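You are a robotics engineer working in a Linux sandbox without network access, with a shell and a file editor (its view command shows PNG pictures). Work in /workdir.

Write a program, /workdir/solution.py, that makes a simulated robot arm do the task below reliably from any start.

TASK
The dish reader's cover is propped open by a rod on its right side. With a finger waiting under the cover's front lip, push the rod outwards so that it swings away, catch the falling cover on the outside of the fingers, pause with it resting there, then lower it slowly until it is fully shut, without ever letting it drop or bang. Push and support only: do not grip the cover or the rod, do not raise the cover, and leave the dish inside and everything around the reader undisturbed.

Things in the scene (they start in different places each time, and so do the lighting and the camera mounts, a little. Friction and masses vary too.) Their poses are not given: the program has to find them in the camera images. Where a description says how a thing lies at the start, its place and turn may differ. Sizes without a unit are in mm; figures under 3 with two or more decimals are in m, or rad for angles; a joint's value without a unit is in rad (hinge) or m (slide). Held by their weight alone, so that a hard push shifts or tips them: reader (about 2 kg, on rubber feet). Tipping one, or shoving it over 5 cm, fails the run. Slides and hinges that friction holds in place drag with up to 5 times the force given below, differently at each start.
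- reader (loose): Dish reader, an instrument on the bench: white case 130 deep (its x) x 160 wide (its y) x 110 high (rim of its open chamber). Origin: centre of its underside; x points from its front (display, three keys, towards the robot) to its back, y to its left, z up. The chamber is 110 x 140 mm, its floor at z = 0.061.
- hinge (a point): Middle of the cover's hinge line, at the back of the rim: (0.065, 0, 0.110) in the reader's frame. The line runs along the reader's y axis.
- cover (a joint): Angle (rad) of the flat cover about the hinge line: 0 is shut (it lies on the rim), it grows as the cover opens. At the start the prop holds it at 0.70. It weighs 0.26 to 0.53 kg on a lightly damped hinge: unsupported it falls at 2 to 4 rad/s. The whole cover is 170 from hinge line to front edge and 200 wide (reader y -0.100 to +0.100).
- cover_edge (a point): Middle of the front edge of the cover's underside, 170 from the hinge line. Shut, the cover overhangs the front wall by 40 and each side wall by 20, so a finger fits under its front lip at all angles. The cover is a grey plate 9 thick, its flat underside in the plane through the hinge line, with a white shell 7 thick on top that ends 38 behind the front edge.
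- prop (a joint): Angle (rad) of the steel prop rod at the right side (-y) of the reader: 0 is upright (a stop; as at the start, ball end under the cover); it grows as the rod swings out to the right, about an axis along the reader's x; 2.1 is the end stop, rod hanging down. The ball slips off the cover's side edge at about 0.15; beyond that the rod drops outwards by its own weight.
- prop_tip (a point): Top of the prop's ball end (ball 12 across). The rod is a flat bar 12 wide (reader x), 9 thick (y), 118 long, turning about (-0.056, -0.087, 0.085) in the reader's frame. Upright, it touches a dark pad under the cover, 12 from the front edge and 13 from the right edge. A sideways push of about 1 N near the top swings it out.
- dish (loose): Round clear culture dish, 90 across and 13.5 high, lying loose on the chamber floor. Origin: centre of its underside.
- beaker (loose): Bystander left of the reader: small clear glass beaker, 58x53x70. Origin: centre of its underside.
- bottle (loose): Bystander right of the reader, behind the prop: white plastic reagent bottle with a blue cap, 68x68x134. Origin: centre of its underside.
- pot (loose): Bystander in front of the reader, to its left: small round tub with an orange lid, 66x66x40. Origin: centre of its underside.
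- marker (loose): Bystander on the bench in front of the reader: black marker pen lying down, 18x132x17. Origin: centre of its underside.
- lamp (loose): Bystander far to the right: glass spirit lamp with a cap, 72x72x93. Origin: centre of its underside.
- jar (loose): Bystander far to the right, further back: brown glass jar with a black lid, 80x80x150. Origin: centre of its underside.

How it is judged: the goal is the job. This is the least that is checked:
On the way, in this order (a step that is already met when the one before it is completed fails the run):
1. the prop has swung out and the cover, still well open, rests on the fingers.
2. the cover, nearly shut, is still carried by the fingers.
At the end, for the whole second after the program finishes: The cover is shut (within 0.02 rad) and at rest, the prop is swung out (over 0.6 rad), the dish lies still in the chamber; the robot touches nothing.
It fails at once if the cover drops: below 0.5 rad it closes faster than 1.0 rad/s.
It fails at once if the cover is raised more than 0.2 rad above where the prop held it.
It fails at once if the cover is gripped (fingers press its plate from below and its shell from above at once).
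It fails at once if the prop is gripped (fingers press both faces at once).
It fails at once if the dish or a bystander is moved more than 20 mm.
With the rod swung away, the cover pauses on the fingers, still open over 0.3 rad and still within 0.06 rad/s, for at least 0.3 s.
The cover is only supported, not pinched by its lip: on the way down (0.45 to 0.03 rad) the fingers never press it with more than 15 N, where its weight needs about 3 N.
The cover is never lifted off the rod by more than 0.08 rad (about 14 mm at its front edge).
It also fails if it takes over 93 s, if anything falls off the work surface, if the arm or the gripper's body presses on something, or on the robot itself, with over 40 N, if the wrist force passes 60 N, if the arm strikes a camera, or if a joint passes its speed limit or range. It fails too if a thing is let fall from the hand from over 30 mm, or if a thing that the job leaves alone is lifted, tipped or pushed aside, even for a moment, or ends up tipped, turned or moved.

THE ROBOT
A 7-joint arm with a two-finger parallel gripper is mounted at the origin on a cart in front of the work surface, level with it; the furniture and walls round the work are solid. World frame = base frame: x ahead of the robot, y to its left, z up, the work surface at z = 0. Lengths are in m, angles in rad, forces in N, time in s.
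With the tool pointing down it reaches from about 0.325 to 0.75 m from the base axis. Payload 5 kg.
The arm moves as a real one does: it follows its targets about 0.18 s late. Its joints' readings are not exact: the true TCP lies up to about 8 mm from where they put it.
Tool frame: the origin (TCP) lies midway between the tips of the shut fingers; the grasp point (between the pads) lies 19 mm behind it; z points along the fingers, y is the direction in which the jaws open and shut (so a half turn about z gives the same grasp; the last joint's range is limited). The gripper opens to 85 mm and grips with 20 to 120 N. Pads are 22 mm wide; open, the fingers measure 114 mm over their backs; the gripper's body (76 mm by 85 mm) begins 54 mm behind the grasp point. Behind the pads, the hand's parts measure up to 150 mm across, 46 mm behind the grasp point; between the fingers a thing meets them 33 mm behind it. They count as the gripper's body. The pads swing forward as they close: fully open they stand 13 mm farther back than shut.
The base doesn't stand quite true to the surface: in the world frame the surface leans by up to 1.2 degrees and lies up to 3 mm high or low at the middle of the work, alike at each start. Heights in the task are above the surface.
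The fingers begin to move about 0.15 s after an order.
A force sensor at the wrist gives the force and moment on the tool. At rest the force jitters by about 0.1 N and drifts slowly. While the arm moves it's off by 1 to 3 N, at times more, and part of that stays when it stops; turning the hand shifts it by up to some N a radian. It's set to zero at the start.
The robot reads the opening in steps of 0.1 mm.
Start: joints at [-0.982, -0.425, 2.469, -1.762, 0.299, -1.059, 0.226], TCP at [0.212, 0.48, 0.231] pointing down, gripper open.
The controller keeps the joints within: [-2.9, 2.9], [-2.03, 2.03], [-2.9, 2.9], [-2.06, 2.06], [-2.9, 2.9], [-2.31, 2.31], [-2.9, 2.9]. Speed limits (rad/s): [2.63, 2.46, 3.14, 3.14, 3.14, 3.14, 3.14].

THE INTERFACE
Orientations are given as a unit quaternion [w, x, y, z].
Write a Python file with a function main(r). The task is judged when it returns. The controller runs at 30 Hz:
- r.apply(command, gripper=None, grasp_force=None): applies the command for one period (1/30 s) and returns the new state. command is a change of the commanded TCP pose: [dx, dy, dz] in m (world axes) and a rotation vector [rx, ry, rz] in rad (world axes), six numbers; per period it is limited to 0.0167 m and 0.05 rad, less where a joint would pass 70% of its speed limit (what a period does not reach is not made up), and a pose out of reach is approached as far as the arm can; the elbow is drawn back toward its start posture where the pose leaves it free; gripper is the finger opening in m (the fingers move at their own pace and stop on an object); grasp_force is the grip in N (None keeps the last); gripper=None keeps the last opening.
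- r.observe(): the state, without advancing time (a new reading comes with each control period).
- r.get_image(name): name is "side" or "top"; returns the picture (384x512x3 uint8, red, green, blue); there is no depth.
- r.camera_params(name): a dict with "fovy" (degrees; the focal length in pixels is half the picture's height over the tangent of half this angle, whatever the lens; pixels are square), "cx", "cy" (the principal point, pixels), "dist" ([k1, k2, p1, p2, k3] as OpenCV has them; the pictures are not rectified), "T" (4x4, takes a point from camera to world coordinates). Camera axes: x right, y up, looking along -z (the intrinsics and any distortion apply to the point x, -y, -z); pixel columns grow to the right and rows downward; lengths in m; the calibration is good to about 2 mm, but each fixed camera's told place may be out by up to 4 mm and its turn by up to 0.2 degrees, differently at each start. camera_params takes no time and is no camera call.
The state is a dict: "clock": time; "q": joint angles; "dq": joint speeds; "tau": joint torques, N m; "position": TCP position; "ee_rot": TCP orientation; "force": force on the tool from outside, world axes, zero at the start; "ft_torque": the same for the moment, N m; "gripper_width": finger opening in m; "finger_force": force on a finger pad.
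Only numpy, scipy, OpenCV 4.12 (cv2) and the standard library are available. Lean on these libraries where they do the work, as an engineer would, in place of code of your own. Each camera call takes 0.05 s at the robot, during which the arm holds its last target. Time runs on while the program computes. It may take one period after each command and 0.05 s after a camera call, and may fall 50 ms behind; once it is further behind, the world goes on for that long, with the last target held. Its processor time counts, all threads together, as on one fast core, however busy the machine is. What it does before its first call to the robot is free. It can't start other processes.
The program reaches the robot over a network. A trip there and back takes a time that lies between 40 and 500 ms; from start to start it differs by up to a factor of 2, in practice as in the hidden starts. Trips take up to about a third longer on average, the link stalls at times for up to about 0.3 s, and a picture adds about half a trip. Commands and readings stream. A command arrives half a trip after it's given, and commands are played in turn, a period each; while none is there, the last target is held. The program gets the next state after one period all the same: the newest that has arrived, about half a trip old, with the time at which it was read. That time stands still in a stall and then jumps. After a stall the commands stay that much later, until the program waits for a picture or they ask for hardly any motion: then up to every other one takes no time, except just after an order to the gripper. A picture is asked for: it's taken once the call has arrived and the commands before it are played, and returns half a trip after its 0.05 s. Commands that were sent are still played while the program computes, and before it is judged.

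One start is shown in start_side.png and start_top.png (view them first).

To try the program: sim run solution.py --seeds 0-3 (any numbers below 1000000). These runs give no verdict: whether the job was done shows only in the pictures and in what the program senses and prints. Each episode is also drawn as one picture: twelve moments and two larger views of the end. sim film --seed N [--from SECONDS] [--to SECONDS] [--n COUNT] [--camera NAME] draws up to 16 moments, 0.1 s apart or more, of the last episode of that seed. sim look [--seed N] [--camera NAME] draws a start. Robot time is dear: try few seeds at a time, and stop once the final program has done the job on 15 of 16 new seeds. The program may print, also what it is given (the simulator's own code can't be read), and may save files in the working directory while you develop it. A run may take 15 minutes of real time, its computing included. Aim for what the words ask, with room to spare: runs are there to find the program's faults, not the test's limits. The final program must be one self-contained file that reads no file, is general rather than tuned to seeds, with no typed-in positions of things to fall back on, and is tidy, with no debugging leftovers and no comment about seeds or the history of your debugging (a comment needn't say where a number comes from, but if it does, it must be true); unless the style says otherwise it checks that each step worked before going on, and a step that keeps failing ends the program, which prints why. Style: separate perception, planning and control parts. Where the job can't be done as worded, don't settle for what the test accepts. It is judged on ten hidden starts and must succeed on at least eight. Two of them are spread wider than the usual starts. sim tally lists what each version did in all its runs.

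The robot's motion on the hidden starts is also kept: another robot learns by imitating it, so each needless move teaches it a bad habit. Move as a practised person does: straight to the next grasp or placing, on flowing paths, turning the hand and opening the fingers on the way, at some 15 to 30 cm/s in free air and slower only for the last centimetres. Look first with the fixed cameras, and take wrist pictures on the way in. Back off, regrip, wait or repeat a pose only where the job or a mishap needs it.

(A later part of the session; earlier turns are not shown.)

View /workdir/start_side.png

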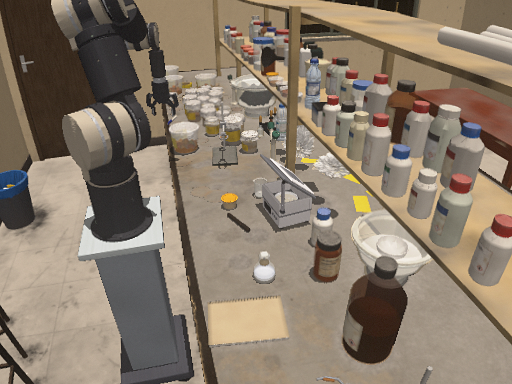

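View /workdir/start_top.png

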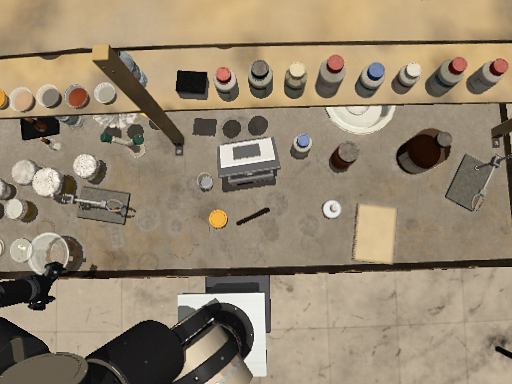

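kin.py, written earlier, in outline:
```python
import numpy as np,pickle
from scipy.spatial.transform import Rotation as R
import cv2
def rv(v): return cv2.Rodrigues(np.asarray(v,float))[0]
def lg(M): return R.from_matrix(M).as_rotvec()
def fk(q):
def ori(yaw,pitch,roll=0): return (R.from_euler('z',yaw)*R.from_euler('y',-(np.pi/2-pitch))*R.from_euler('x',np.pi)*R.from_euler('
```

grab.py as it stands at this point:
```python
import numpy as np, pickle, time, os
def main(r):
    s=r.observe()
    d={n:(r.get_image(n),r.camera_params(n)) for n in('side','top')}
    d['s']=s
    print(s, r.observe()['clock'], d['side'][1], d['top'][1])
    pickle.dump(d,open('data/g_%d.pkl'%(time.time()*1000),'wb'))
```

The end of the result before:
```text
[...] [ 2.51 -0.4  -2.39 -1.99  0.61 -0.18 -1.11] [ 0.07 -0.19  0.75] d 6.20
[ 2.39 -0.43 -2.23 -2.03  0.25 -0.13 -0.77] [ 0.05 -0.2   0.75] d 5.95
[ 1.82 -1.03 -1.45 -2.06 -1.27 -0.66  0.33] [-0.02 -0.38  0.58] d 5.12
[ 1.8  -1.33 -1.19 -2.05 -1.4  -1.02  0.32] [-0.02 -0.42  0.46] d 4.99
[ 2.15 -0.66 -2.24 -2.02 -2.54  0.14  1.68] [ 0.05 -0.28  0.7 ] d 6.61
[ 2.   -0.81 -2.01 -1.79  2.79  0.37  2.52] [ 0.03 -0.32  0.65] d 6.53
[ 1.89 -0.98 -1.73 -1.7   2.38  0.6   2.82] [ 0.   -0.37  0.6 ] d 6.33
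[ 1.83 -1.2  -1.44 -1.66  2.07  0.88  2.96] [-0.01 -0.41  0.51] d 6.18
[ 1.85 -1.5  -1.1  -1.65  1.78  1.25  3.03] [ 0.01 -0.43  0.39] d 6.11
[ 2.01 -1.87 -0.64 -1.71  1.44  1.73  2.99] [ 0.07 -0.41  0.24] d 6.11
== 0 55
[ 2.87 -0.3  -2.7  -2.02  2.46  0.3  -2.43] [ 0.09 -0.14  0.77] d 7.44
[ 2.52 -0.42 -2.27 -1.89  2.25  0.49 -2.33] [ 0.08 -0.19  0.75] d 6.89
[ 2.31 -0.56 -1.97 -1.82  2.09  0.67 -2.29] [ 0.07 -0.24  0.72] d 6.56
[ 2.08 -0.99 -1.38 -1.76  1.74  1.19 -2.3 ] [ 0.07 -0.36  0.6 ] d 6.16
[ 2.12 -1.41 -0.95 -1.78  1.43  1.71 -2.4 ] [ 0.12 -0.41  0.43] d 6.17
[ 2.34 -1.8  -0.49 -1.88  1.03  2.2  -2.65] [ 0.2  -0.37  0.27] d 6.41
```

```bash
cd /workdir; cat > f4.py <<'E'
from kin import *
D=np.load('data/D.npy');D=D[(D[:,2]>.5)&(D[:,0]<0)&(D[:,0]>-2.9)]
for rr,zz in((.55,.2),(.51,.1),(.49,.2),(.45,.1)):
  print('r,z',rr,zz,' max elbow z (cm), by yaw rel. to radial');ys=range(-100,101,10);print('    ',''.join('%4d'%y for y in ys))
  for pit in range(0,81,10):
    k=(abs(D[:,7]-rr)<.015)&(abs(D[:,8]-zz)<.02)&(abs(D[:,10]-pit)<4);d=D[k]
    print('%4d'%pit,''.join('%4d'%(100*d[abs(d[:,9]-y)<4,11].max()) if (abs(d[:,9]-y)<4).any() else '   .' for y in ys))
E
python3 f4.py; python3 -c "
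import pickle,cv2,numpy as np
L,I=pickle.load(open('data/ex1.pkl','rb'))
cv2.imwrite('z.png',cv2.resize(np.vstack([np.hstack([I[k][0][n][0][...,::-1] for n in ('side','top')]) for k in (0,2)]),None,fx=1.6,fy=1.6))"
```

View /workdir/z.png

```text
r,z 0.55 0.2  max elbow z (cm), by yaw rel. to radial
     -100 -90 -80 -70 -60 -50 -40 -30 -20 -10   0  10  20  30  40  50  60  70  80  90 100
   0   42  42  48  53  52  54   .   .   .   .   .   .   .   .   .   .   .   .   .   .   .
  10   34  51  54  56  58  56   .   .   .   .   .   .   .   .   .   .   .   .   .   .   .
  20   49  53  58  62  64  64   .   .   .   .   .   .   .   .   .   .   .   .   .   .   .
  30   57  62  65  66  70  70   .   .   .   .   .   .   .   .   .   .  47   .   .   .   .
  40   63  61  67  70  71  73   .   .   .   .   .   .   .   .   .  69  69  65  52   .   .
  50   62  67  70  72  74  75  76   .   .   .   .   .   .   .   .  76  73  71  67  61  57
  60   68  72  73  72  74  76  76  76  30   .   .  41  30   .  75  76  75  74  72  71  64
  70   71  72  72  74  75  75  63  76  76  67  67  68  74  75  77  76  76  75  73  73  71
  80   69  73  74  74  75  74  76  75  75  75  77  76  76  75  76  74  74  74  72  73  71
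r,z 0.51 0.1  max elbow z (cm), by yaw rel. to radial
     -100 -90 -80 -70 -60 -50 -40 -30 -20 -10   0  10  20  30  40  50  60  70  80  90 100
   0   19  38  40  42  43  40  34   .   .   .   .   .   .   .   .   .   .   .   .   .   .
  10   38  44  46  47  50  49   .   .   .   .   .   .   .   .   .   .   .   .   .   .   .
  20   46  51  52  56  55  55   .   .   .   .   .   .   .   .   .   .   .   .   .   .   .
  30   52  56  56  61  62   .   .   .   .   .   .   .   .   .   .   .   .   .   .   .   .
  40   60  60  61  66  64   .   .   .   .   .   .   .   .   .   .   .  48  45  36   .   .
  50   62  59  64  69  68   .   .   .   .   .   .   .   .   .   .   .  64  60  56  56  55
  60   66  67  63  70  33  19   .   .   .   .   .   .   .   .   .   .  72  68  67  66  62
  70   68  68  69  56  72  72  19   .   .   .   .   .   .  23   .  67  71  71  71  68  69
  80   68  70  70  72  70  60  50  50  47  59  34  67  63  72  70  71  73  72  72  70  70
r,z 0.49 0.2  max elbow z (cm), by yaw rel. to radial
     -100 -90 -80 -70 -60 -50 -40 -30 -20 -10   0  10  20  30  40  50  60  70  80  90 100
   0   46  48  50  52  52  41   .   .   .   .   .   .   .   .   .   .   .   .   .   .   .
  10   47  55  58  58  58   .   .   .   .   .   .   .   .   .   .   .   .   .   .   .   .
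  20   57  60  62  62  65   .   .   .   .   .   .   .   .   .   .   .   .   .   .   .   .
  30   59  63  65  66  71   .   .   .   .   .   .   .   .   .   .   .   .   .   .   .   .
  40   66  68  68  72  71   .   .   .   .   .   .   .   .   .   .   .  66  61  50   .   .
  50   70  71  72  74  74   .   .   .   .   .   .   .   .   .   .   .  72  73  69  56  65
  60   72  73  74  74  76  76   .   .   .   .   .   .   .   .   .  59  76  77  74  74  71
  70   73  75  75  61  76  54  77  44  29  35   .   .  28  38  41  60  76  77  76  75  74
  80   74  76  77  76  67  69  61  62  62  54  71  34  76  73  75  76  77  77  75  76  75
r,z 0.45 0.1  max elbow z (cm), by yaw rel. to radial
     -100 -90 -80 -70 -60 -50 -40 -30 -20 -10   0  10  20  30  40  50  60  70  80  90 100
   0   32  43  38  44  40  33   .   .   .   .   .   .   .   .   .   .   .   .   .   .   .
  10   42  45  50  47  44   .   .   .   .   .   .   .   .   .   .   .   .   .   .   .   .
  20   52  50  52  54  56   .   .   .   .   .   .   .   .   .   .   .   .   .   .   .   .
  30   54  59  59  62   .   .   .   .   .   .   .   .   .   .   .   .   .   .   .   .   .
  40   60  58  63  63   .   .   .   .   .   .   .   .   .   .   .   .   .   .  44  40   .
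  50   61  59  66  69   .   .   .   .   .   .   .   .   .   .   .   .   .   .  57  58  59
  60   68  62  71  71   .   .   .   .   .   .   .   .   .   .   .   .   .   .  70  60  66
  70   58  46  29   .   .   .   .   .   .   .   .   .   .   .   .   .   .   .  70  71  72
  80   55  53  44   .   .  22   .   .   .   .   .   .   .   .   .   .  26  45  30  67  69
```

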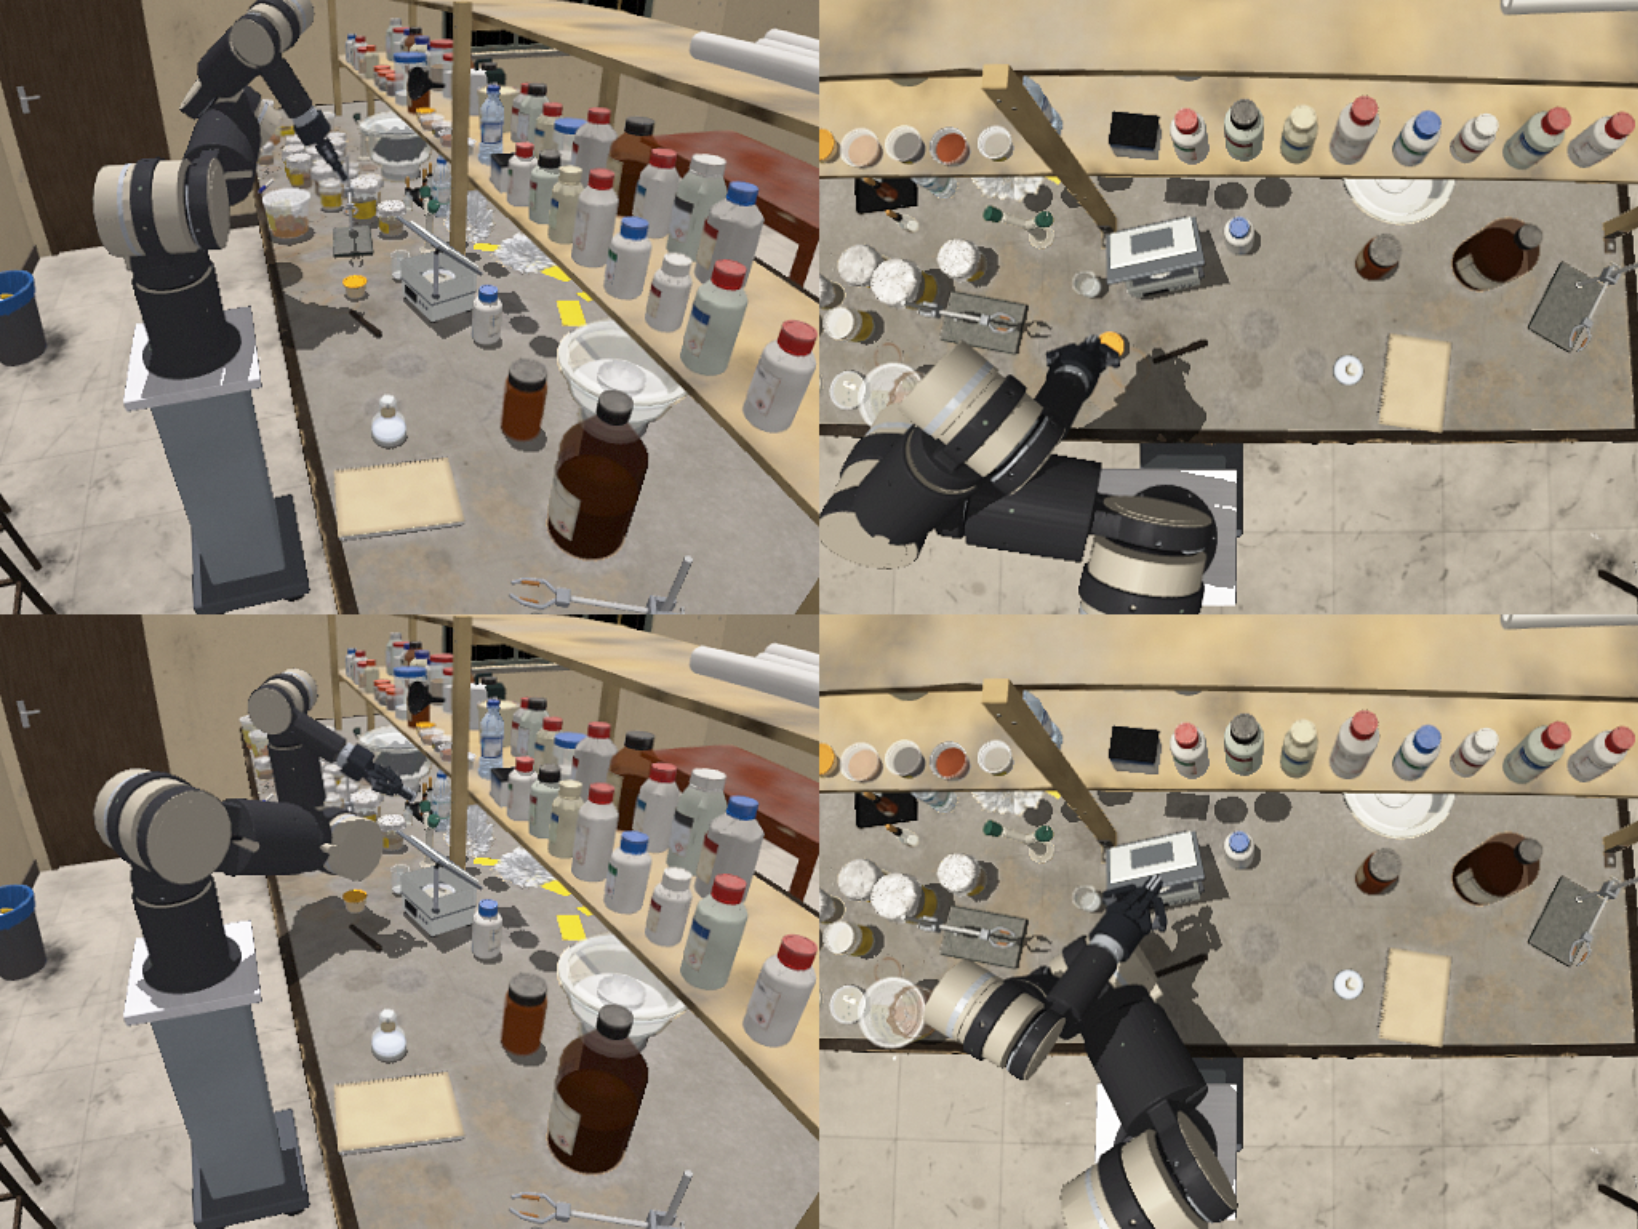

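```bash
cd /workdir; cat > f5.py <<'E'
from kin import *
L,I=pickle.load(open('data/ex1.pkl','rb'))
for s in L[-45::2]+[I[2][1]]:
    q=s['q'];a,B,J,_=fk(q);n=np.linalg.svd(J)[2][-1];n*=np.sign(n[2]);print(round(s['clock'],2),q,round(n@(Q0-q),3),round(n@s['dq'],3),n)
E
python3 f5.py; sed -i 's/^    print.*//' grab.py; sim run grab.py --seeds 6-25 | tail -1
```

```text
9.78 [-2.553 -1.661  0.349 -2.062  2.092 -2.307 -0.754] 2.736 -0.104 [ 0.411  0.104  0.462 -0.064 -0.445  0.486 -0.411]
9.82 [-2.553 -1.663  0.344 -2.062  2.093 -2.307 -0.749] 2.739 -0.122 [ 0.411  0.102  0.462 -0.065 -0.446  0.485 -0.411]
9.88 [-2.554 -1.667  0.338 -2.062  2.095 -2.307 -0.739] 2.744 -0.18 [ 0.411  0.099  0.463 -0.065 -0.446  0.484 -0.412]
9.97 [-2.557 -1.676  0.321 -2.062  2.1   -2.307 -0.713] 2.757 -0.308 [ 0.411  0.091  0.466 -0.065 -0.446  0.48  -0.414]
10.04 [-2.56  -1.685  0.303 -2.062  2.104 -2.307 -0.687] 2.771 -0.396 [ 0.412  0.083  0.468 -0.066 -0.446  0.477 -0.416]
10.1 [-2.564 -1.696  0.284 -2.062  2.109 -2.307 -0.659] 2.785 -0.46 [ 0.412  0.074  0.471 -0.067 -0.447  0.473 -0.418]
10.15 [-2.567 -1.706  0.265 -2.062  2.113 -2.307 -0.632] 2.799 -0.506 [ 0.412  0.065  0.474 -0.067 -0.447  0.47  -0.419]
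10.21 [-2.572 -1.72   0.24  -2.062  2.118 -2.307 -0.598] 2.818 -0.552 [ 0.412  0.054  0.478 -0.068 -0.447  0.466 -0.421]
10.3 [-2.58  -1.743  0.198 -2.062  2.126 -2.307 -0.539] 2.85 -0.606 [ 0.413  0.035  0.484 -0.07  -0.446  0.459 -0.423]
10.38 [-2.588 -1.764  0.161 -2.062  2.132 -2.307 -0.487] 2.877 -0.622 [ 0.413  0.018  0.489 -0.071 -0.446  0.454 -0.424]
10.4 [-2.591 -1.771  0.148 -2.062  2.134 -2.307 -0.47 ] 2.887 -0.613 [ 0.413  0.012  0.491 -0.072 -0.446  0.453 -0.424]
10.47 [-2.598 -1.79   0.115 -2.062  2.135 -2.306 -0.424] 2.911 -0.509 [ 0.413 -0.003  0.496 -0.074 -0.444  0.449 -0.422]
10.57 [-2.601 -1.818  0.075 -2.062  2.13  -2.292 -0.363] 2.941 -0.251 [ 0.416 -0.022  0.507 -0.078 -0.436  0.449 -0.414]
10.63 [-2.599 -1.837  0.056 -2.062  2.12  -2.279 -0.326] 2.956 -0.13 [ 0.42  -0.033  0.515 -0.082 -0.428  0.452 -0.405]
10.67 [-2.596 -1.847  0.048 -2.062  2.114 -2.271 -0.309] 2.962 -0.09 [ 0.422 -0.037  0.519 -0.084 -0.423  0.454 -0.4  ]
10.76 [-2.587 -1.872  0.03  -2.062  2.097 -2.249 -0.264] 2.975 -0.027 [ 0.428 -0.049  0.53  -0.09  -0.41   0.459 -0.385]
10.82 [-2.58  -1.89   0.018 -2.062  2.084 -2.233 -0.234] 2.98 -0.012 [ 0.431 -0.056  0.537 -0.094 -0.4    0.462 -0.374]
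10.9 [-2.573 -1.907  0.007 -2.062  2.071 -2.217 -0.204] 2.984 -0.007 [ 0.435 -0.064  0.545 -0.098 -0.391  0.465 -0.363]
10.97 [-2.568 -1.921 -0.002 -2.061  2.061 -2.204 -0.179] 2.987 -0.011 [ 0.438 -0.07   0.55  -0.101 -0.384  0.467 -0.354]
11.03 [-2.564 -1.933 -0.009 -2.058  2.052 -2.194 -0.159] 2.99 -0.012 [ 0.44  -0.075  0.555 -0.103 -0.378  0.469 -0.346]
11.07 [-2.562 -1.939 -0.013 -2.056  2.048 -2.189 -0.148] 2.991 -0.008 [ 0.44  -0.078  0.557 -0.104 -0.376  0.47  -0.341]
11.18 [-2.559 -1.948 -0.018 -2.049  2.04  -2.18  -0.13 ] 2.995 -0.003 [ 0.441 -0.083  0.561 -0.106 -0.373  0.471 -0.334]
11.24 [-2.558 -1.95  -0.02  -2.046  2.038 -2.177 -0.124] 2.996 -0.001 [ 0.442 -0.084  0.562 -0.107 -0.372  0.471 -0.331]
12.69 [-2.556 -1.95  -0.021 -2.041  2.034 -2.173 -0.117] 2.997 -0.0 [ 0.442 -0.085  0.563 -0.107 -0.372  0.472 -0.328]
20 run
```

```bash
cd /workdir; python3 m0.py | grep '^\[' | tr -d '[]' | awk '{printf "%.3f %.3f %.0f\n",$1,$2,$4*57.3}' | column -c 150; python3 -c "
import cv2,numpy as np,glob,pickle
B=[]
for f in sorted(glob.glob('data/g_*'))[6:26]:
    d=pickle.load(open(f,'rb'))
    B.append(cv2.resize(d['top'][0][95:255,155:355,::-1],None,fx=1.6,fy=1.6,interpolation=cv2.INTER_CUBIC))
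cv2.imwrite('z2.png',np.vstack([np.hstack(B[i:i+5]) for i in range(0,20,5)]))"
```

View /workdir/z2.png

```text
bash: column: command not found
```

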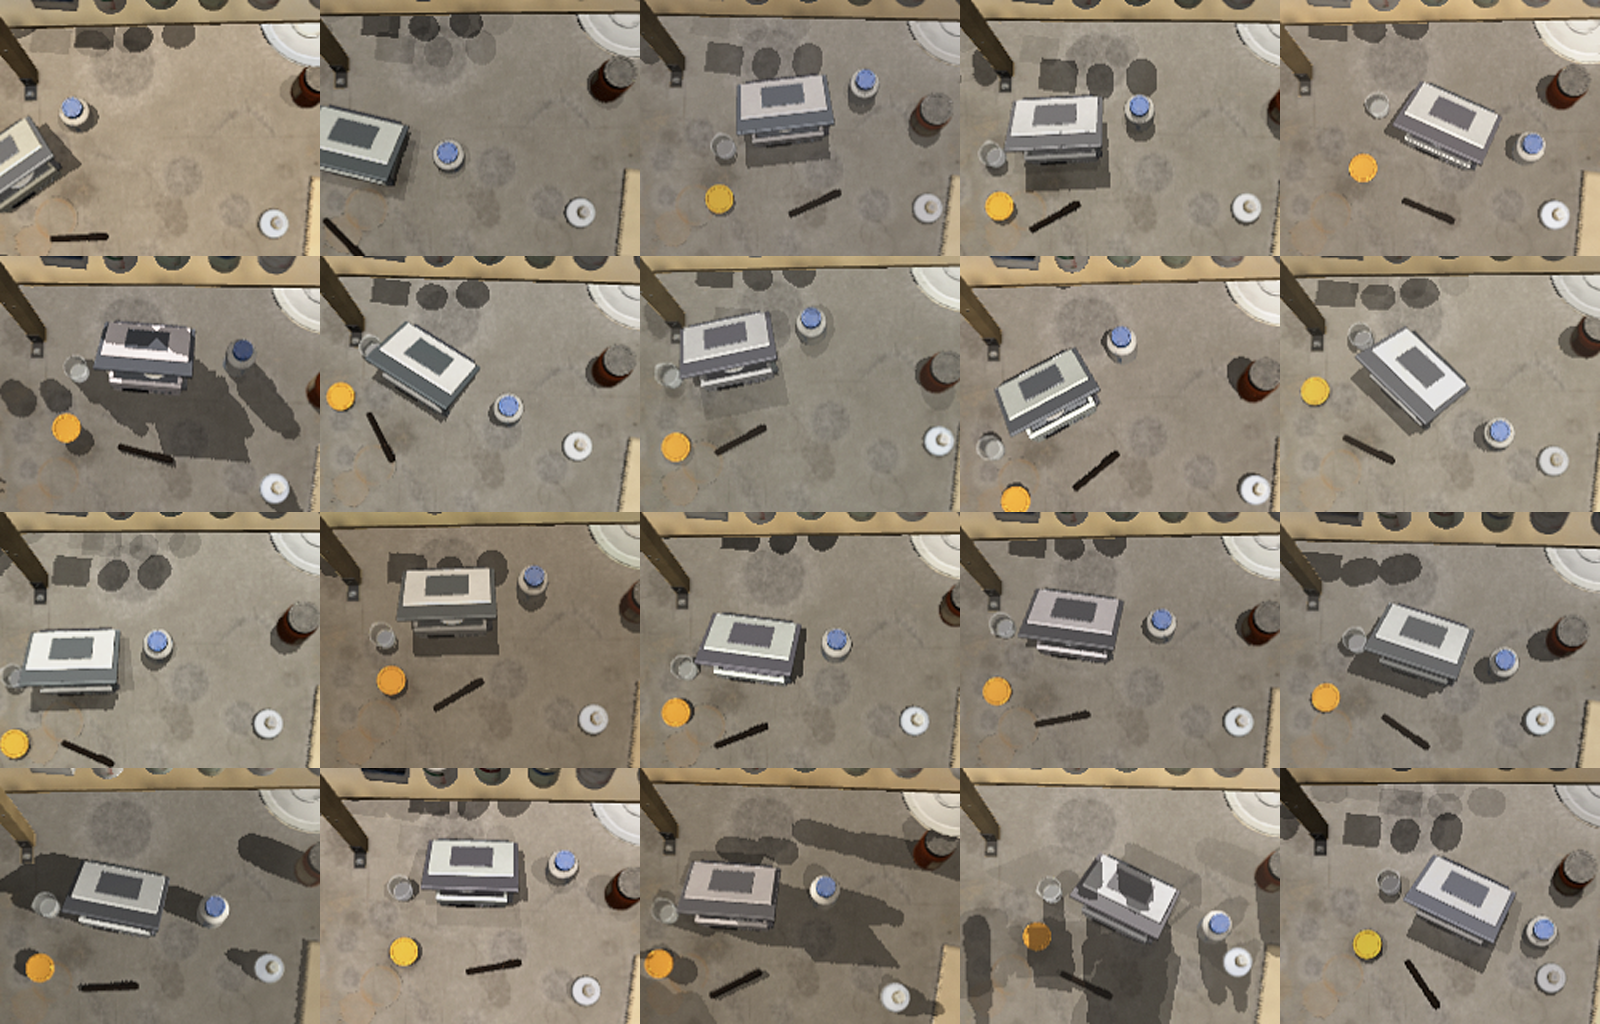

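```bash
cd /workdir; cat > per.py <<'E'
import itertools
from collections import namedtuple
import cv2
import numpy as np
from scipy.optimize import minimize
from scipy.spatial.transform import Rotation

HINGE = np.array([0.065, 0.0, 0.110])
COVER_LENGTH = 0.170
PROPPED = 0.70
PIVOT = np.array([-0.056, -0.087, 0.085])
ROD_LENGTH = 0.118


def turn(axes, angles):
    return Rotation.from_euler(axes, angles).as_matrix()


class Pose(namedtuple("Pose", "p R")):
    def __call__(self, points):
        return np.asarray(points) @ self.R.T + self.p

    def __matmul__(self, other):
        return Pose(self(other.p), self.R @ other.R)

    def local(self, points):
        return (np.asarray(points) - self.p) @ self.R


Box = namedtuple("Box", "pose half shade")


def box(frame, x, y, z, shade):
    span = np.array([x, y, z])
    return Box(Pose(frame(span.mean(1)), frame.R), np.ptp(span, axis=1) / 2, shade)


def cover_boxes(reader, angle):
    f = reader @ Pose(HINGE, turn("y", angle))
    return [box(f, (-COVER_LENGTH, 0), (-0.100, 0.100), (0, 0.009), -0.5),
            box(f, (-0.132, -0.008), (-0.090, 0.090), (0.009, 0.016), 1),
            box(f, (-0.105, -0.035), (-0.045, 0.045), (0.016, 0.0165), -1)]


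def rod_boxes(reader, angle):
    f = reader @ Pose(PIVOT, turn("x", angle))
    return [box(f, (-0.006, 0.006), (-0.0045, 0.0045), (0, ROD_LENGTH), -0.5)]


def case_boxes(reader):
    return [box(reader, (-0.065, 0.065), (-0.080, 0.080), (0.003, 0.110), 0)]


class View:
    def __init__(self, image, params):
        self.image = image
        T = np.array(params["T"])
        self.pose = Pose(T[:3, 3], T[:3, :3] @ np.diag([1, -1, -1]))
        self.focal = image.shape[0] / 2 / np.tan(np.radians(params["fovy"]) / 2)
        self.centre = np.array([params["cx"], params["cy"]])
        self.dist = params["dist"]
        level = cv2.GaussianBlur(np.log(image.astype(np.float32).mean(2) + 30), (0, 0), 0.6)
        slope = np.dstack([cv2.Scharr(level, -1, 1, 0), cv2.Scharr(level, -1, 0, 1)]) / 32
        self.slope = slope / (np.linalg.norm(slope, axis=2, keepdims=True) + 0.12)

    def project(self, points):
        c = self.pose.local(points)
        x, y = c[..., 0] / c[..., 2], c[..., 1] / c[..., 2]
        k1, k2, p1, p2, k3 = self.dist
        s = x * x + y * y
        k = 1 + s * (k1 + s * (k2 + s * k3))
        return self.centre + self.focal * np.stack([x * k + 2 * p1 * x * y + p2 * (s + 2 * x * x),
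                                                    y * k + 2 * p2 * x * y + p1 * (s + 2 * y * y)], -1)

    def sample(self, pixels):
        return cv2.remap(self.slope, np.float32(pixels), None, cv2.INTER_CUBIC)


def hidden(points, eye, boxes):
    out = np.zeros(len(points), bool)
    for b in boxes:
        start = b.pose.local(points)
        ray = b.pose.local(eye) - start + 1e-12
        t = (np.array([-1, 1])[:, None, None] * (b.half - 1e-4) - start) / ray
        out |= np.maximum(t.min(0).max(1), 0) < t.max(0).min(1)
    return out


class Outline:
    def __init__(self, view, boxes, screens=(), spacing=0.003):
        rows = []
        for b in boxes:
            eye = b.pose.local(view.pose.p)
            for k, si, sj in itertools.product(range(3), (-1, 1), (-1, 1)):
                i, j = (k + 1) % 3, (k + 2) % 3
                count = int(2 * b.half[k] / spacing)
                if count == 0 or (si * eye[i] > b.half[i]) == (sj * eye[j] > b.half[j]):
                    continue
                p = np.zeros((count, 3))
                p[:, i], p[:, j] = si * b.half[i], sj * b.half[j]
                p[:, k] = b.half[k] * ((2 * np.arange(count) + 1) / count - 1)
                ends = view.project(b.pose([p[0], p[0] + spacing * np.eye(3)[k], np.zeros(3)]))
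                normal = (ends[1] - ends[0])[::-1] * (1, -1)
                normal *= np.sign(normal @ (ends[2] - ends[0]))
                rows.append(np.c_[b.pose(p), np.tile([*normal, b.shade], (count, 1))])
        rows = np.vstack(rows)
        rows = rows[~hidden(rows[:, :3], view.pose.p, [*boxes, *screens])]
        self.view, self.points, self.normals, self.shade = view, rows[:, :3], rows[:, 3:5], rows[:, 5]
        self.length = np.linalg.norm(self.normals, axis=1).sum()

    def evidence(self, pixels):
        step = (self.view.sample(pixels) * self.normals).sum(-1)
        return (self.shade * step + (1 - abs(self.shade)) * abs(step)).sum(-1)


def search_reader(top):
    cell = 0.003
    xs, ys = np.arange(0.25, 0.90, cell), np.arange(-0.45, 0.50, cell)
    grid = np.stack(np.meshgrid(xs, ys, [0.0], indexing="ij"), -1)[:, :, 0]
    middle = grid.mean((0, 1))
    layer, pad = 0.015, 45
    maps = {k: top.sample(top.project(grid + (0, 0, k * layer))) for k in range(7, 16)}
    best = []
    for yaw in np.radians(np.arange(-66, 67, 4)):
        o = Outline(top, cover_boxes(Pose(middle, turn("z", yaw)), PROPPED), spacing=0.012)
        score = 0
        for p, n, shade in zip(o.points - middle, o.normals, o.shade):
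            i, j = pad + np.rint(p[:2] / cell).astype(int)
            m = maps[round(p[2] / layer)][i:i + len(xs) - 2 * pad, j:j + len(ys) - 2 * pad]
            step = cv2.transform(m, n[None])
            score = score + shade * step + (1 - abs(shade)) * abs(step)
        i, j = np.unravel_index(score.argmax(), score.shape)
        best.append((score[i, j] / o.length, grid[i + pad, j + pad], yaw))
    return max(best, key=lambda b: b[0])


def draw(view, outlines, at, half=45, zoom=6):
    c = view.project(at).astype(int) - half
    im = cv2.warpAffine(view.image[..., ::-1].copy(), np.array([[zoom, 0, -c[0] * zoom], [0, zoom, -c[1] * zoom]], float), (2 * half * zoom,) * 2, flags=cv2.INTER_CUBIC)
    for o in outlines:
        for u in (view.project(o.points) - c) * zoom: cv2.circle(im, tuple(np.rint(u).astype(int)), 1, (0, 0, 255), -1)
    return im

if __name__ == "__main__":
    import glob, pickle, time
    A = []
    for f in sorted(glob.glob('data/g_*')):
        d = pickle.load(open(f, 'rb')); t = time.process_time()
        top, side = View(*d['top']), View(*d['side'])
        s, p, yaw = search_reader(top); rd = Pose(p, turn('z', yaw))
        print('%.2f'%s, p.round(3), round(np.degrees(yaw)), 'az %.0f'%np.degrees(np.arctan2(p[1],p[0])), '%.2f'%(time.process_time() - t))
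        B = cover_boxes(rd, .7) + rod_boxes(rd, 0) + case_boxes(rd)
        A.append(np.hstack([draw(v, [Outline(v, B,spacing=.008)], rd([0, 0, .13]), zoom=3) for v in (top, side)]))
    cv2.imwrite('z.png', np.vstack([np.hstack(A[i:i + 3]) for i in range(6, 24, 3)]))
E
python3 per.py
```

View /workdir/z.png

```text
0.43 [ 0.613 -0.054  0.   ] 6 az -5 0.46
0.45 [0.634 0.003 0.   ] -6 az 0 0.47
0.41 [0.625 0.018 0.   ] 14 az 2 0.46
0.44 [ 0.544 -0.042  0.   ] 18 az -4 0.46
0.40 [ 0.64  -0.015  0.   ] -10 az -1 0.47
0.45 [ 0.571 -0.03   0.   ] 2 az -3 0.46
0.36 [0.49  0.171 0.   ] 34 az 19 0.48
0.43 [0.511 0.093 0.   ] -14 az 10 0.45
0.41 [ 0.589 -0.12   0.   ] 6 az -12 0.45
0.38 [0.556 0.003 0.   ] 2 az 0 0.45
0.41 [ 0.559 -0.189  0.   ] -26 az -19 0.45
0.40 [ 0.637 -0.117  0.   ] -6 az -10 0.41
0.48 [ 0.589 -0.036  0.   ] -30 az -3 0.42
0.42 [0.622 0.006 0.   ] 10 az 1 0.45
0.48 [0.553 0.006 0.   ] 26 az 1 0.44
0.40 [ 0.568 -0.09   0.   ] -42 az -9 0.44
0.48 [0.502 0.039 0.   ] 2 az 4 0.45
0.46 [ 0.631 -0.081  0.   ] 2 az -7 0.45
0.45 [ 0.541 -0.03   0.   ] -10 az -3 0.45
0.48 [ 0.601 -0.051  0.   ] -10 az -5 0.44
0.47 [ 0.568 -0.114  0.   ] -18 az -11 0.48
0.51 [ 0.553 -0.081  0.   ] -14 az -8 0.46
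0.42 [ 0.634 -0.126  0.   ] -2 az -11 0.46
0.44 [ 0.55  -0.021  0.   ] -2 az -2 0.46
0.34 [ 0.541 -0.177  0.   ] -22 az -18 0.44
0.39 [ 0.529 -0.177  0.   ] -26 az -18 0.47
```

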